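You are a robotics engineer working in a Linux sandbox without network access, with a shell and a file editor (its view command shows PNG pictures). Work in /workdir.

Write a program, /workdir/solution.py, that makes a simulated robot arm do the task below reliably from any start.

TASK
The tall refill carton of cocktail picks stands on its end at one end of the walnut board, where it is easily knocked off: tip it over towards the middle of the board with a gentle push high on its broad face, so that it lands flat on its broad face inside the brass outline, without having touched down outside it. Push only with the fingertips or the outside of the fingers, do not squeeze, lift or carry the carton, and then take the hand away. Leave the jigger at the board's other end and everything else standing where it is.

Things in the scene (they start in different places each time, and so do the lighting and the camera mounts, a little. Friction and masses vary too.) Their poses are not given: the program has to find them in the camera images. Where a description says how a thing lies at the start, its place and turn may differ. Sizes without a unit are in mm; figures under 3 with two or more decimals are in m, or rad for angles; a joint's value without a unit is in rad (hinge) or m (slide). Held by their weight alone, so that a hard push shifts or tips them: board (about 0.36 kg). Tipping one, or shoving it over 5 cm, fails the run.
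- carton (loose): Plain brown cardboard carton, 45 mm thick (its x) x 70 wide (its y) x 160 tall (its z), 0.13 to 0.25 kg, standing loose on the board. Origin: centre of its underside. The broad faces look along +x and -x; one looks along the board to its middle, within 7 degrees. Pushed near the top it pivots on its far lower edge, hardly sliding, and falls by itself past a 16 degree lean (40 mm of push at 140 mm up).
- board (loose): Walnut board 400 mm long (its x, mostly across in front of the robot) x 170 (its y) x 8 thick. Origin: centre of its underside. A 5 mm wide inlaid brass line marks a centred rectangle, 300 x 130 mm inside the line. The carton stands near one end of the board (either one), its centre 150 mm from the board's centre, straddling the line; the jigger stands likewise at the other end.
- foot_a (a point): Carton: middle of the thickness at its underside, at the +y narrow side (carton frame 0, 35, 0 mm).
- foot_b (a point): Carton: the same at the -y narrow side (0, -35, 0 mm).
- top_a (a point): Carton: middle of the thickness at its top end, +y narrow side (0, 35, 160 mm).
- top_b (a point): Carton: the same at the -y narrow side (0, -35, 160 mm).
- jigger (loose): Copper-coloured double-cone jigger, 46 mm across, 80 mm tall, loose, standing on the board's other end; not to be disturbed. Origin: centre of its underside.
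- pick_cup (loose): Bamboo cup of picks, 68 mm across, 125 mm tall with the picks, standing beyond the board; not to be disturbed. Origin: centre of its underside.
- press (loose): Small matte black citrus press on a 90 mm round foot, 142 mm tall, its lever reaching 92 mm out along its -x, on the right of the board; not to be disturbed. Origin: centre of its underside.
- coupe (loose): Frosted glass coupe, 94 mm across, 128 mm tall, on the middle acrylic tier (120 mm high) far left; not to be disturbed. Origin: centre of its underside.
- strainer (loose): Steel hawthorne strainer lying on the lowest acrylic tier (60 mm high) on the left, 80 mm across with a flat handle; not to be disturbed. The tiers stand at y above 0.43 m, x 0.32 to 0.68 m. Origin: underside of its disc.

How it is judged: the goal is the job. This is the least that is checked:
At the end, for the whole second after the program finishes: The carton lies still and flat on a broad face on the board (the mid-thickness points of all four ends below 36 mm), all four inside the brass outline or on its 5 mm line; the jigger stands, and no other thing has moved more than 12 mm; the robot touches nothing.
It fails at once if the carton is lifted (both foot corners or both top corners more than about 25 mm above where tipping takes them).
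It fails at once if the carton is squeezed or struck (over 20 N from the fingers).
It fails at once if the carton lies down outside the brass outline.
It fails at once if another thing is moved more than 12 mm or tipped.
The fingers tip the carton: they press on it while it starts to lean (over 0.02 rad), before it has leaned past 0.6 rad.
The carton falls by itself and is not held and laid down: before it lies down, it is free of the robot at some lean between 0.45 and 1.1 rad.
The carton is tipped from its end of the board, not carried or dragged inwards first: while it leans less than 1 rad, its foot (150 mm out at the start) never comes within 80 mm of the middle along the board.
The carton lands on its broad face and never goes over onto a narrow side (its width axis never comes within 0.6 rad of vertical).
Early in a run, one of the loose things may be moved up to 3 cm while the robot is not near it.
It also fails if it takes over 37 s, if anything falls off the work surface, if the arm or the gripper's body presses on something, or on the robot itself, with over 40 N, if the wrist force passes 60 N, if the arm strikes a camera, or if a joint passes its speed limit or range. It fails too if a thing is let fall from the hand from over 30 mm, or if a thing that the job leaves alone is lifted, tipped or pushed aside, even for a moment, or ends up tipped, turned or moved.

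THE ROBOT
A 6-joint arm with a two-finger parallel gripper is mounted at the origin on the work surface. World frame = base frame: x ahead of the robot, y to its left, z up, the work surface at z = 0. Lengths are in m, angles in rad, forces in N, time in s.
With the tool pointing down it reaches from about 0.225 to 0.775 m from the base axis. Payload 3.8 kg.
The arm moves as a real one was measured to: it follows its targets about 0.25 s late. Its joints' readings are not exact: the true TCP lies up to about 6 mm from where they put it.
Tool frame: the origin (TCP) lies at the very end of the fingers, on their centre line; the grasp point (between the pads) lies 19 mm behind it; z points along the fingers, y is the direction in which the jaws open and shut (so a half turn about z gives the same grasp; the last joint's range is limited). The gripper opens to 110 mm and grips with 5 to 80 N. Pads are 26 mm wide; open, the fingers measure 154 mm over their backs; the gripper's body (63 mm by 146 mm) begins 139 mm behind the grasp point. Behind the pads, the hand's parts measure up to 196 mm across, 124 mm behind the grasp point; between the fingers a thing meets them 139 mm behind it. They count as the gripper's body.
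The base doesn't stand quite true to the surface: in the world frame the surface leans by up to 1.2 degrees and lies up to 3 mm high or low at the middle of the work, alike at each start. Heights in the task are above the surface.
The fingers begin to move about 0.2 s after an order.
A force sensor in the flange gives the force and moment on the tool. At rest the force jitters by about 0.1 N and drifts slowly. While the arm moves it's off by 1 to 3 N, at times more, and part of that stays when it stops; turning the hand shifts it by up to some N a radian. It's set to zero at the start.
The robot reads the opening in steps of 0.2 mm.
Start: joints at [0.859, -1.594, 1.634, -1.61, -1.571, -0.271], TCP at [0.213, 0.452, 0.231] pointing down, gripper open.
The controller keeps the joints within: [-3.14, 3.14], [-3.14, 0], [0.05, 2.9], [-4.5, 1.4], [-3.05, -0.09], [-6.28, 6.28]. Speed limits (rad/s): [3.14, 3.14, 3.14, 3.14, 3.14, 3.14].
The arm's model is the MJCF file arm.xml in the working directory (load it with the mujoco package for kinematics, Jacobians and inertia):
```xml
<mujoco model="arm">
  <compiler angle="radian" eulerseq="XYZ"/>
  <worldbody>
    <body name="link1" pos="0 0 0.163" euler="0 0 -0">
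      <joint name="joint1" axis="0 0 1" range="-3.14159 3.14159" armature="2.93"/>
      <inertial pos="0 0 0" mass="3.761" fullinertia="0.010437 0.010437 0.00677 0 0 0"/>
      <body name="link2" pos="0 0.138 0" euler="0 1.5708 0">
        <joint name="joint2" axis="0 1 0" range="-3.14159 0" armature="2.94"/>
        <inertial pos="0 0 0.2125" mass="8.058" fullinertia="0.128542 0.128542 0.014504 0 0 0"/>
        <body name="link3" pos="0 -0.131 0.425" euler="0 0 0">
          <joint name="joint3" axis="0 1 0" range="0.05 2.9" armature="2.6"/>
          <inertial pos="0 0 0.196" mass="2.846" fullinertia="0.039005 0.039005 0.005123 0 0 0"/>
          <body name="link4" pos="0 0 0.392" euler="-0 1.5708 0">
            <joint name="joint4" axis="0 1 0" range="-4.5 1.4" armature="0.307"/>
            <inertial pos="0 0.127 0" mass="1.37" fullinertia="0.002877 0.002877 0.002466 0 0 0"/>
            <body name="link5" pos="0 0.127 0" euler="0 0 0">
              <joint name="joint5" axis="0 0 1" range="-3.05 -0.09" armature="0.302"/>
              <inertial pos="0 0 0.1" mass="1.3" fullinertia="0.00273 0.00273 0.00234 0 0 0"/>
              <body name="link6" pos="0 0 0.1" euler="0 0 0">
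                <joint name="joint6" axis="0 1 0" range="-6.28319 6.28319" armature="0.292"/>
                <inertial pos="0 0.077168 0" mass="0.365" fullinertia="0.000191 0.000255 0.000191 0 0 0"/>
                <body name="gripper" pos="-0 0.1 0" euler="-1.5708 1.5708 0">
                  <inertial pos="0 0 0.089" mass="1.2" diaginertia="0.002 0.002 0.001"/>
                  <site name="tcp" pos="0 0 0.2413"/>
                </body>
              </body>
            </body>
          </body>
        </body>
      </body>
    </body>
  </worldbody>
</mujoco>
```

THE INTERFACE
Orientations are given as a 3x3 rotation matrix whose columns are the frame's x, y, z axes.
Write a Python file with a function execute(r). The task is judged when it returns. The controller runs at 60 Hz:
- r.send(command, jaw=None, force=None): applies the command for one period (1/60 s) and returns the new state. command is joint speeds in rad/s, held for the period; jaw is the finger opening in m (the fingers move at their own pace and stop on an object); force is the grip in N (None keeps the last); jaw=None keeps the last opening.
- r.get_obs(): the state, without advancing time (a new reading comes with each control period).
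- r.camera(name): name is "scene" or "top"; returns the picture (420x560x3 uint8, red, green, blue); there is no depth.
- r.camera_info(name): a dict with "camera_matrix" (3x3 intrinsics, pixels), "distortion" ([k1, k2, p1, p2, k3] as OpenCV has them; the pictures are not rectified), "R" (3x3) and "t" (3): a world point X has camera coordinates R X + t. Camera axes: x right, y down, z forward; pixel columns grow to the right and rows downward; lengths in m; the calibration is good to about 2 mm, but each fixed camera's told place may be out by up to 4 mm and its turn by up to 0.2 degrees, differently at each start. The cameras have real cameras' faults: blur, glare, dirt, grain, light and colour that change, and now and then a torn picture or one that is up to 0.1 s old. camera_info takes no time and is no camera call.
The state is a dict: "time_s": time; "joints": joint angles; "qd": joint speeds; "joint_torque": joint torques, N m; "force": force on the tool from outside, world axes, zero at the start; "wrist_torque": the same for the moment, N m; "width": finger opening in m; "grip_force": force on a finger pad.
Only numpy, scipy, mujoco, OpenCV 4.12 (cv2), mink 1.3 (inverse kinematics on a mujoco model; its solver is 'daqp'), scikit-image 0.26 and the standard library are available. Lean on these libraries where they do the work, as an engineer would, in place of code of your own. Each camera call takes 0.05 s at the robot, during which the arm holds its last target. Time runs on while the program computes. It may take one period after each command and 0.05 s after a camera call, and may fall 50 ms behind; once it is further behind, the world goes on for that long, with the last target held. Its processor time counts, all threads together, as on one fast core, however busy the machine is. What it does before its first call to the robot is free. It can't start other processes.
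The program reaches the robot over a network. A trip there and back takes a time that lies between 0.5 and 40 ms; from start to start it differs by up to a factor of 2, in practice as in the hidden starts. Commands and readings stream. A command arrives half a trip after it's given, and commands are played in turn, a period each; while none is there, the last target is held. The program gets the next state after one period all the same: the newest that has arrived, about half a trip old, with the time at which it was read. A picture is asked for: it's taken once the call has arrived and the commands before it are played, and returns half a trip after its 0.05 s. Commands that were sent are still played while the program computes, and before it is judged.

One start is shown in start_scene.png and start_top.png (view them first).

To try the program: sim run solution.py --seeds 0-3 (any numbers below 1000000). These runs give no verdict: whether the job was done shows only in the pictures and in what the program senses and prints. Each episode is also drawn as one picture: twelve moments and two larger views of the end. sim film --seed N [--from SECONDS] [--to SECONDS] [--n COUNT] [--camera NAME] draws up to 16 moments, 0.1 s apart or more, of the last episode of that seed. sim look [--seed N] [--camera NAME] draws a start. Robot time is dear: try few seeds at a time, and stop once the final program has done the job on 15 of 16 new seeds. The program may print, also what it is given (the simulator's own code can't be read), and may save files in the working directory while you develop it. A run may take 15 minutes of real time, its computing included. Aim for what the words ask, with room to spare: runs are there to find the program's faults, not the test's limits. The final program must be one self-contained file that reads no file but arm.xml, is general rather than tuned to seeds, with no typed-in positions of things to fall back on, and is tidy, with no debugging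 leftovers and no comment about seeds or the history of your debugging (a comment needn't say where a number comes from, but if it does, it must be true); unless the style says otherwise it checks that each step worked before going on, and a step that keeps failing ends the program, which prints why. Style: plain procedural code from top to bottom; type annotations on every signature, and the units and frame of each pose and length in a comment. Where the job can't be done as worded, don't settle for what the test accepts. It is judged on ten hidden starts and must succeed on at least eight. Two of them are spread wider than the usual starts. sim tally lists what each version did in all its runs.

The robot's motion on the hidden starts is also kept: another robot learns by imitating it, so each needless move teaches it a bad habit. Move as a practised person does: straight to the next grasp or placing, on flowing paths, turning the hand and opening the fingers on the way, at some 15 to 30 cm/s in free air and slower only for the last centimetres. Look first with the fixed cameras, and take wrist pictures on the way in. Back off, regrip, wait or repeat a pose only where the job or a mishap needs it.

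View /workdir/start_scene.png

View /workdir/start_top.png

```bash
cd /workdir; ls -la; cat arm.xml | head -5; sim --help; sim run --help; sim look --help; sim film --help; nproc; python -c "import mink, cv2; print(cv2.__version__)"
```

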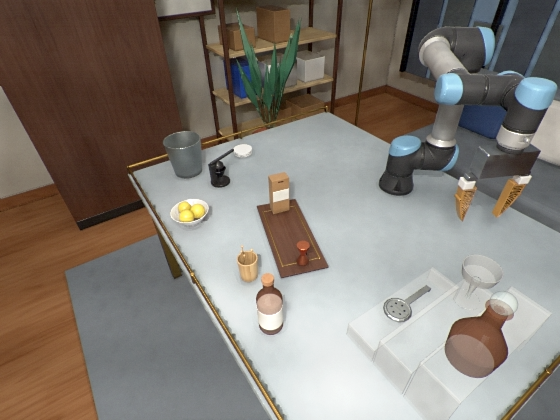

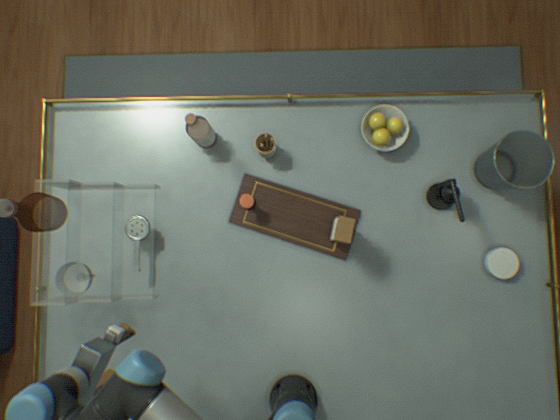

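```text
total 700
drwxr-xr-x  3 agent agent   4096 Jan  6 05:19 .
drwxr-xr-x 23 root  root    4096 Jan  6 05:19 ..
-rw-r--r--  1 agent agent   1907 Jan  1  1970 arm.xml
drwxr-xr-x  2 agent agent   4096 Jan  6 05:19 pics
-rw-r--r--  1 agent agent 335097 Jan  1  1970 start_scene.png
-rw-r--r--  1 agent agent 362488 Jan  1  1970 start_top.png
<mujoco model="arm">
  <compiler angle="radian" eulerseq="XYZ"/>
  <worldbody>
    <body name="link1" pos="0 0 0.163" euler="0 0 -0">
      <joint name="joint1" axis="0 0 1" range="-3.14159 3.14159" armature="2.93"/>
usage: sim [-h] {run,look,film,tally} ...

positional arguments:
  {run,look,film,tally}

options:
  -h, --help            show this help message and exit
usage: sim run [-h] [--seeds SEEDS] [--film] program

positional arguments:
  program

options:
  -h, --help     show this help message and exit
  --seeds SEEDS
  --film
usage: sim look [-h] [--seed SEED] [--camera CAMERA]

options:
  -h, --help       show this help message and exit
  --seed SEED
  --camera CAMERA
usage: sim film [-h] [--seed SEED] [--from START] [--to STOP] [--n N]
                [--camera CAMERA]

options:
  -h, --help       show this help message and exit
  --seed SEED
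  --from START
  --to STOP
  --n N
  --camera CAMERA
4
4.12.0
```

```bash
cd /workdir; mkdir -p dev data; cat > dev/grab.py <<'E'
import numpy as np, pickle, time, os
def execute(r):
    d={'obs':r.get_obs()}
    for n in ('scene','top'):
        d[n+'_info']=r.camera_info(n)
        d[n]=[r.camera(n) for _ in range(3)]
    k=len(os.listdir('/workdir/data'))
    pickle.dump(d,open('/workdir/data/g%d_%d.pkl'%(k,int(time.time()*1000)%100000),'wb'))
    print(k,d['obs'],d['scene_info'],d['top_info'])
E
time sim run dev/grab.py --seeds 0-1; ls data pics; time sim look --seed 2; sim look --seed 2 --camera top; ls pics
```

```text
seed 0: ran (1.79 s)
  peaks (forces smoothed over 0.04 s; joint_speed as a share of its limit): {'wrist_N': 0.03, 'joint_speed': 0.0}
  printed:
    0 {'time_s': 0.0, 'joints': array([ 0.858696, -1.594296,  1.6338  , -1.610304, -1.5708  , -0.271308]), 'qd': array([ 5.69625399e-04, -5.71121658e-04, -1.81635056e-03, -6.86904388e-04,
           -1.67166219e-03,  5.26786940e-05]), 'joint_torque': array([ 2.05778080e-01, -2.31376132e+01, -2.45709534e+01, -2.85255412e+00,
            1.58975459e-02,  1.25299182e-02]), 'force': array([0., 0., 0.]), 'wrist_torque': array([-4.94620417e-05, -6.95946728e-04,  4.20985413e-04]), 'grip_force': 0.0, 'width': 0.1104} {'camera_matrix': array([[343.11375,   0.     , 284.51375],
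           [  0.     , 342.67625, 216.36875],
           [  0.     ,   0.     ,   1.     ]]), 'distortion': array([-0.04974,  0.06047,  0.00043,  0.00074, -0.02034]), 'R': array([[-0.82054018,  0.57157669, -0.00372814],
           [ 0.37705078,  0.53635892, -0.75508398],
           [-0.42958878, -0.62098244, -0.65561748]]), 't': array([ 0.4672883 , -0.14994766,  1.55479909])} {'camera_matrix': array([[403.2175,   0.    , 279.5   ],
           [  0.    , 403.2175, 209.5   ],
           [  0.    ,   0.    ,   1.    ]]), 'distortion': array([-0.,  0.,  0.,  0.,  0.]), 'R': array([[-0.00596288, -0.99989935,  0.01287399],
           [-0.9946887 ,  0.00460789, -0.10282584],
           [ 0.10275617, -0.01341875, -0.99461606]]), 't': array([0.00940087, 0.60824214, 1.23604294])}
seed 1: ran (1.8 s)
  peaks (forces smoothed over 0.04 s; joint_speed as a share of its limit): {'wrist_N': 0.03, 'joint_speed': 0.0}
  printed:
    1 {'time_s': 0.0, 'joints': array([ 0.858696, -1.594296,  1.6338  , -1.610304, -1.5708  , -0.271296]), 'qd': array([-5.39379665e-04,  2.10649568e-04, -1.57981890e-03, -8.61986564e-05,
            1.41435274e-03,  1.45198841e-03]), 'joint_torque': array([  0.21257907, -23.17873876, -24.55543119,  -2.84789661,
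             0.05055386,   0.02919048]), 'force': array([0., 0., 0.]), 'wrist_torque': array([0.00806642, 0.0053773 , 0.00303952]), 'grip_force': 0.0, 'width': 0.1104} {'camera_matrix': array([[343.11375,   0.     , 284.51375],
           [  0.     , 342.67625, 216.36875],
           [  0.     ,   0.     ,   1.     ]]), 'distortion': array([-0.04974,  0.06047,  0.00043,  0.00074, -0.02034]), 'R': array([[-0.80782823,  0.58939552, -0.00514544],
           [ 0.38665966,  0.52332832, -0.75935616],
           [-0.44486836, -0.61541887, -0.65065487]]), 't': array([ 0.45533748, -0.16316187,  1.5264925 ])} {'camera_matrix': array([[403.2175,   0.    , 279.5   ],
           [  0.    , 403.2175, 209.5   ],
           [  0.    ,   0.    ,   1.    ]]), 'distortion': array([-0.,  0.,  0.,  0.,  0.]), 'R': array([[-0.02017884, -0.99975567,  0.00902315],
           [-0.99353305,  0.01904299, -0.11193499],
           [ 0.11173581, -0.01122352, -0.99367457]]), 't': array([0.03071942, 0.60639129, 1.25460685])}
2 run
data:
g0_83325.pkl
g1_83572.pkl

pics:
picture: /workdir/pics/look_1.png
picture: /workdir/pics/look_2.png
look_1.png
look_2.png

real	0m4.062s
user	0m0.027s
sys	0m0.005s

real	0m1.686s
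user	0m0.028s
sys	0m0.000s
```

```bash
cd /workdir; sim run dev/grab.py --seeds 2-11 | grep seed; ls data; cat > dev/mont.py <<'E'
import pickle,glob,cv2,numpy as np
fs=sorted(glob.glob('data/g*.pkl'),key=lambda f:int(f.split('/g')[1].split('_')[0]))
for n in ('scene','top'):
    ims=[pickle.load(open(f,'rb'))[n][0][...,::-1] for f in fs[:12]]
    cv2.imwrite(f'pics/m_{n}.png',np.vstack([np.hstack(ims[i:i+3]) for i in range(0,12,3)]))
E
python dev/mont.py
```

View /workdir/pics/m_scene.png

View /workdir/pics/m_top.png

```text
seed 2: ran (1.78 s)
seed 3: ran (1.81 s)
seed 4: ran (1.83 s)
seed 5: ran (1.82 s)
seed 6: ran (1.72 s)
seed 7: ran (1.74 s)
seed 8: ran (1.82 s)
seed 9: ran (1.79 s)
seed 10: ran (1.75 s)
seed 11: ran (1.82 s)
g0_83325.pkl
g10_10798.pkl
g11_11138.pkl
g1_83572.pkl
g2_2808.pkl
g3_3192.pkl
g4_3224.pkl
g5_3629.pkl
g6_7474.pkl
g7_7610.pkl
g8_7771.pkl
g9_8256.pkl
```

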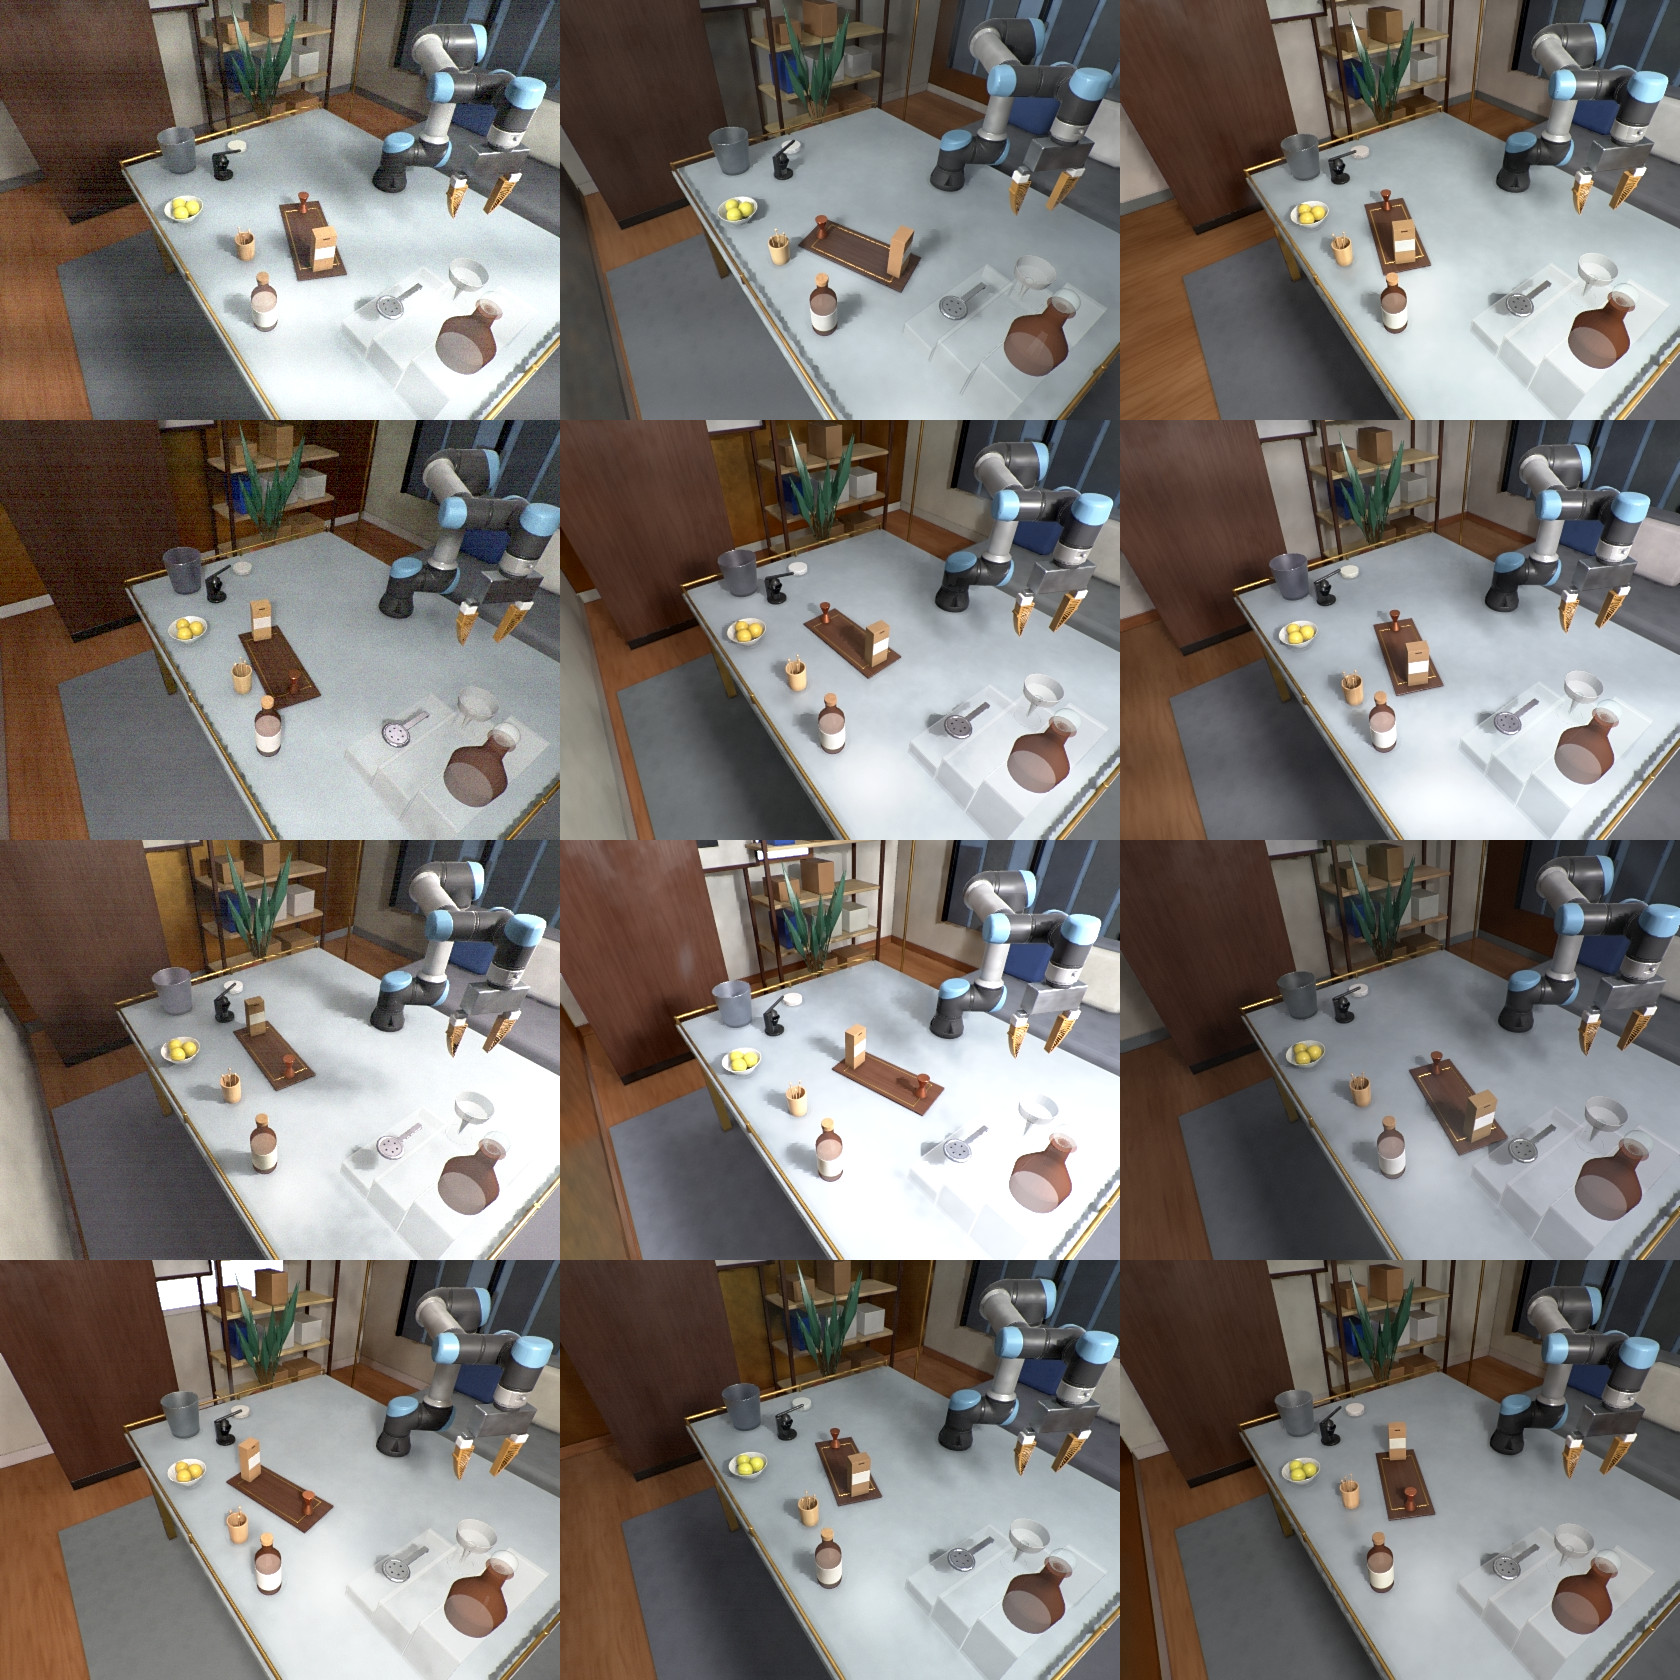

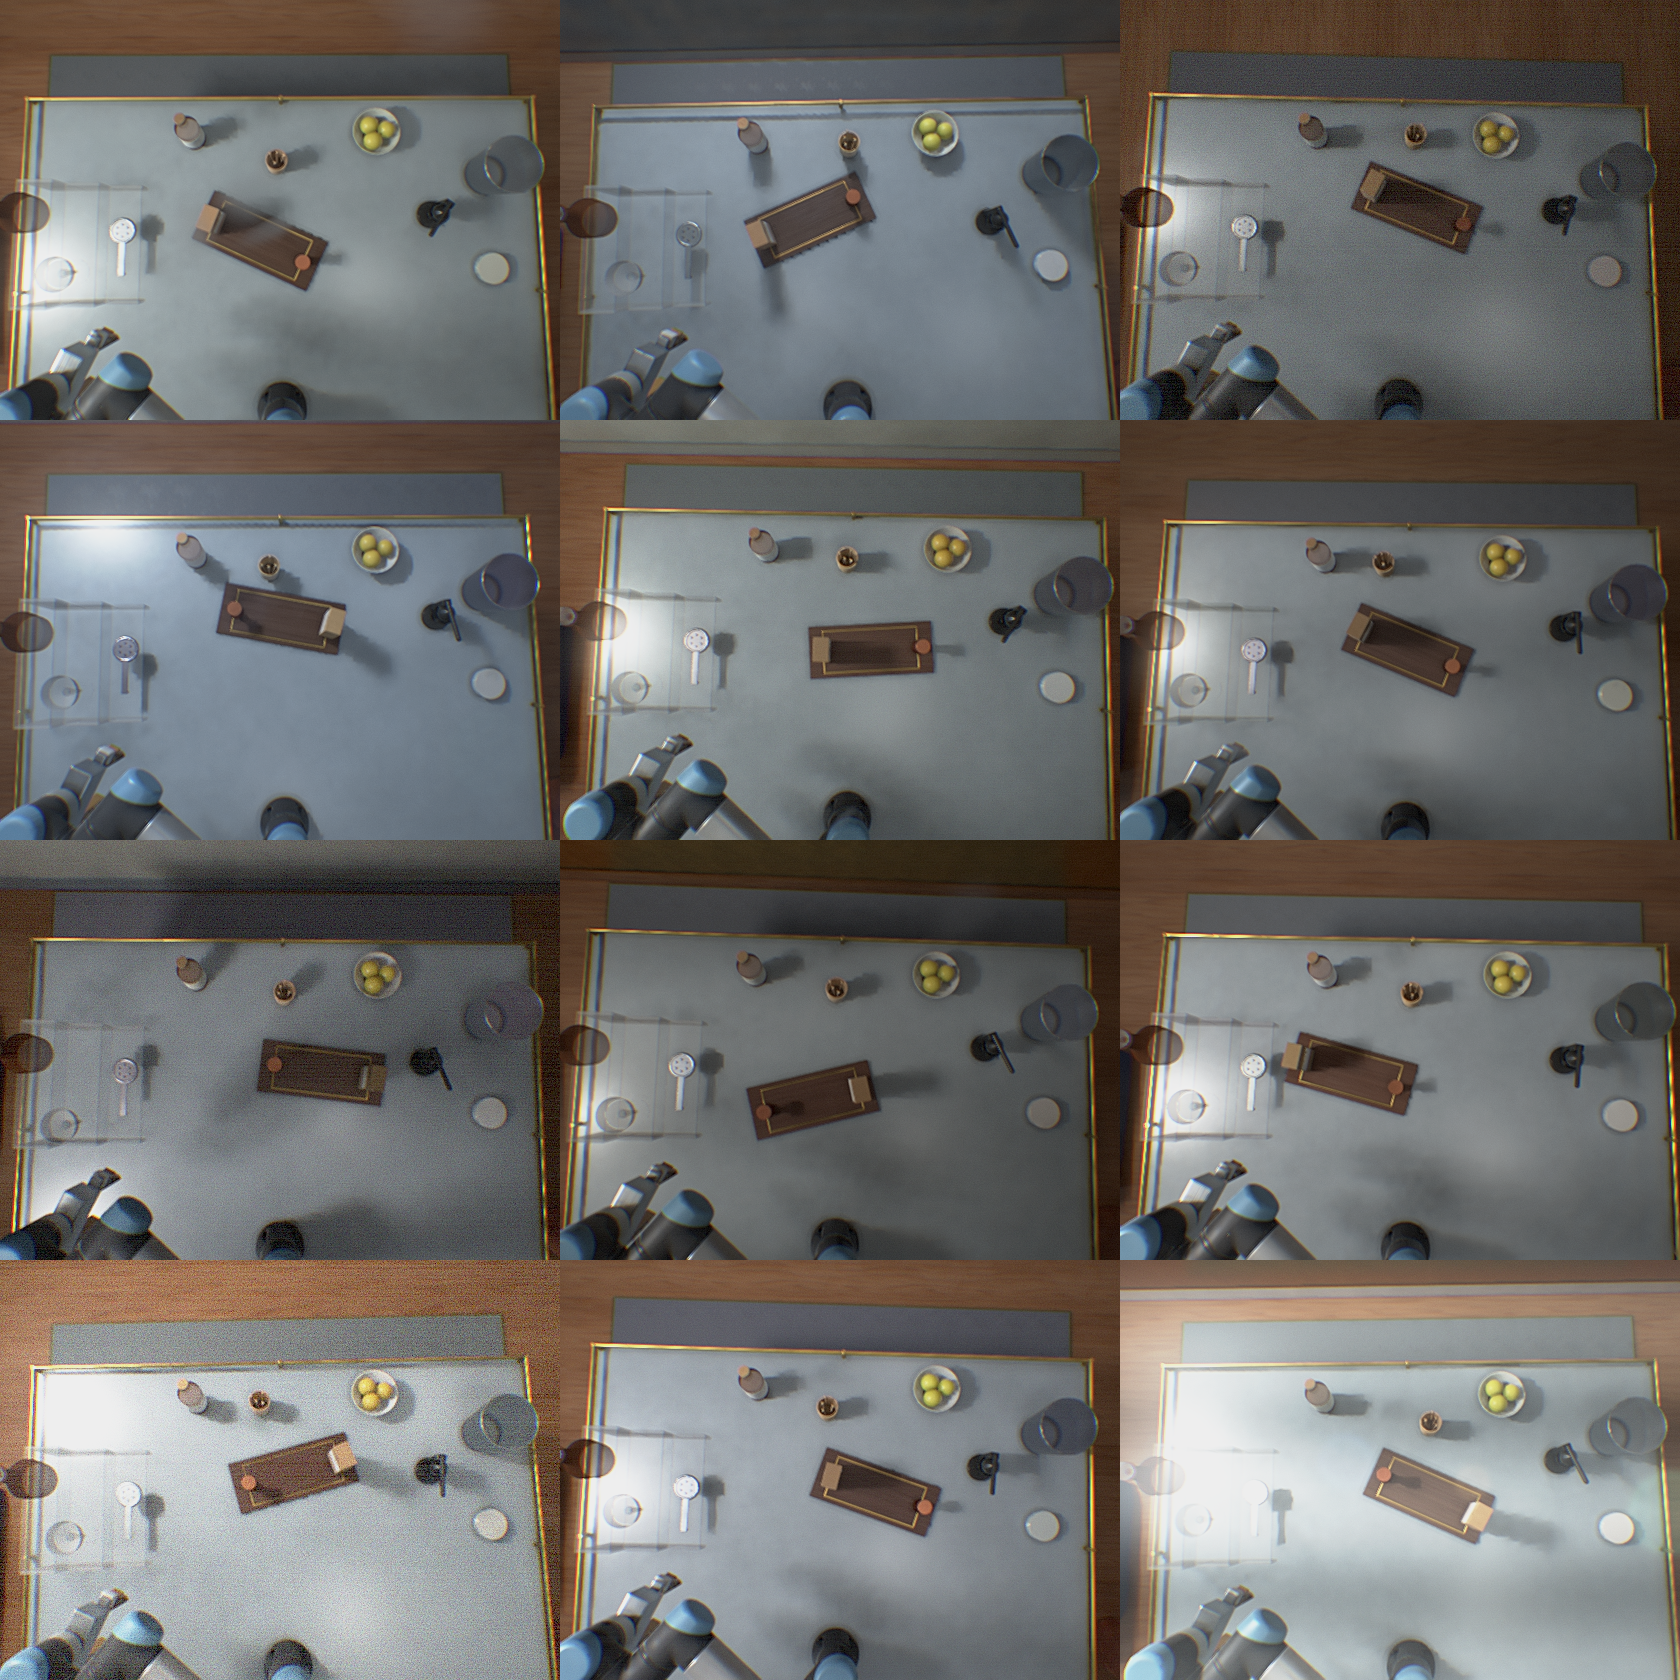

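```bash
cd /workdir; cat > dev/mont2.py <<'E'
import pickle,glob,cv2,numpy as np
fs=sorted(glob.glob('data/g*.pkl'),key=lambda f:int(f.split('/g')[1].split('_')[0]))
for n,(x,y,w,h) in (('scene',(215,150,180,170)),('top',(160,140,240,170))):
    ims=[cv2.resize(np.mean(pickle.load(open(f,'rb'))[n],0).astype(np.uint8)[y:y+h,x:x+w,::-1],None,fx=2.7,fy=2.7,interpolation=cv2.INTER_CUBIC) for f in fs[:12]]
    cv2.imwrite(f'pics/m_{n}.png',np.vstack([np.hstack(ims[i:i+3]) for i in range(0,12,3)]))
E
python dev/mont2.py
```

View /workdir/pics/m_scene.png

View /workdir/pics/m_top.png

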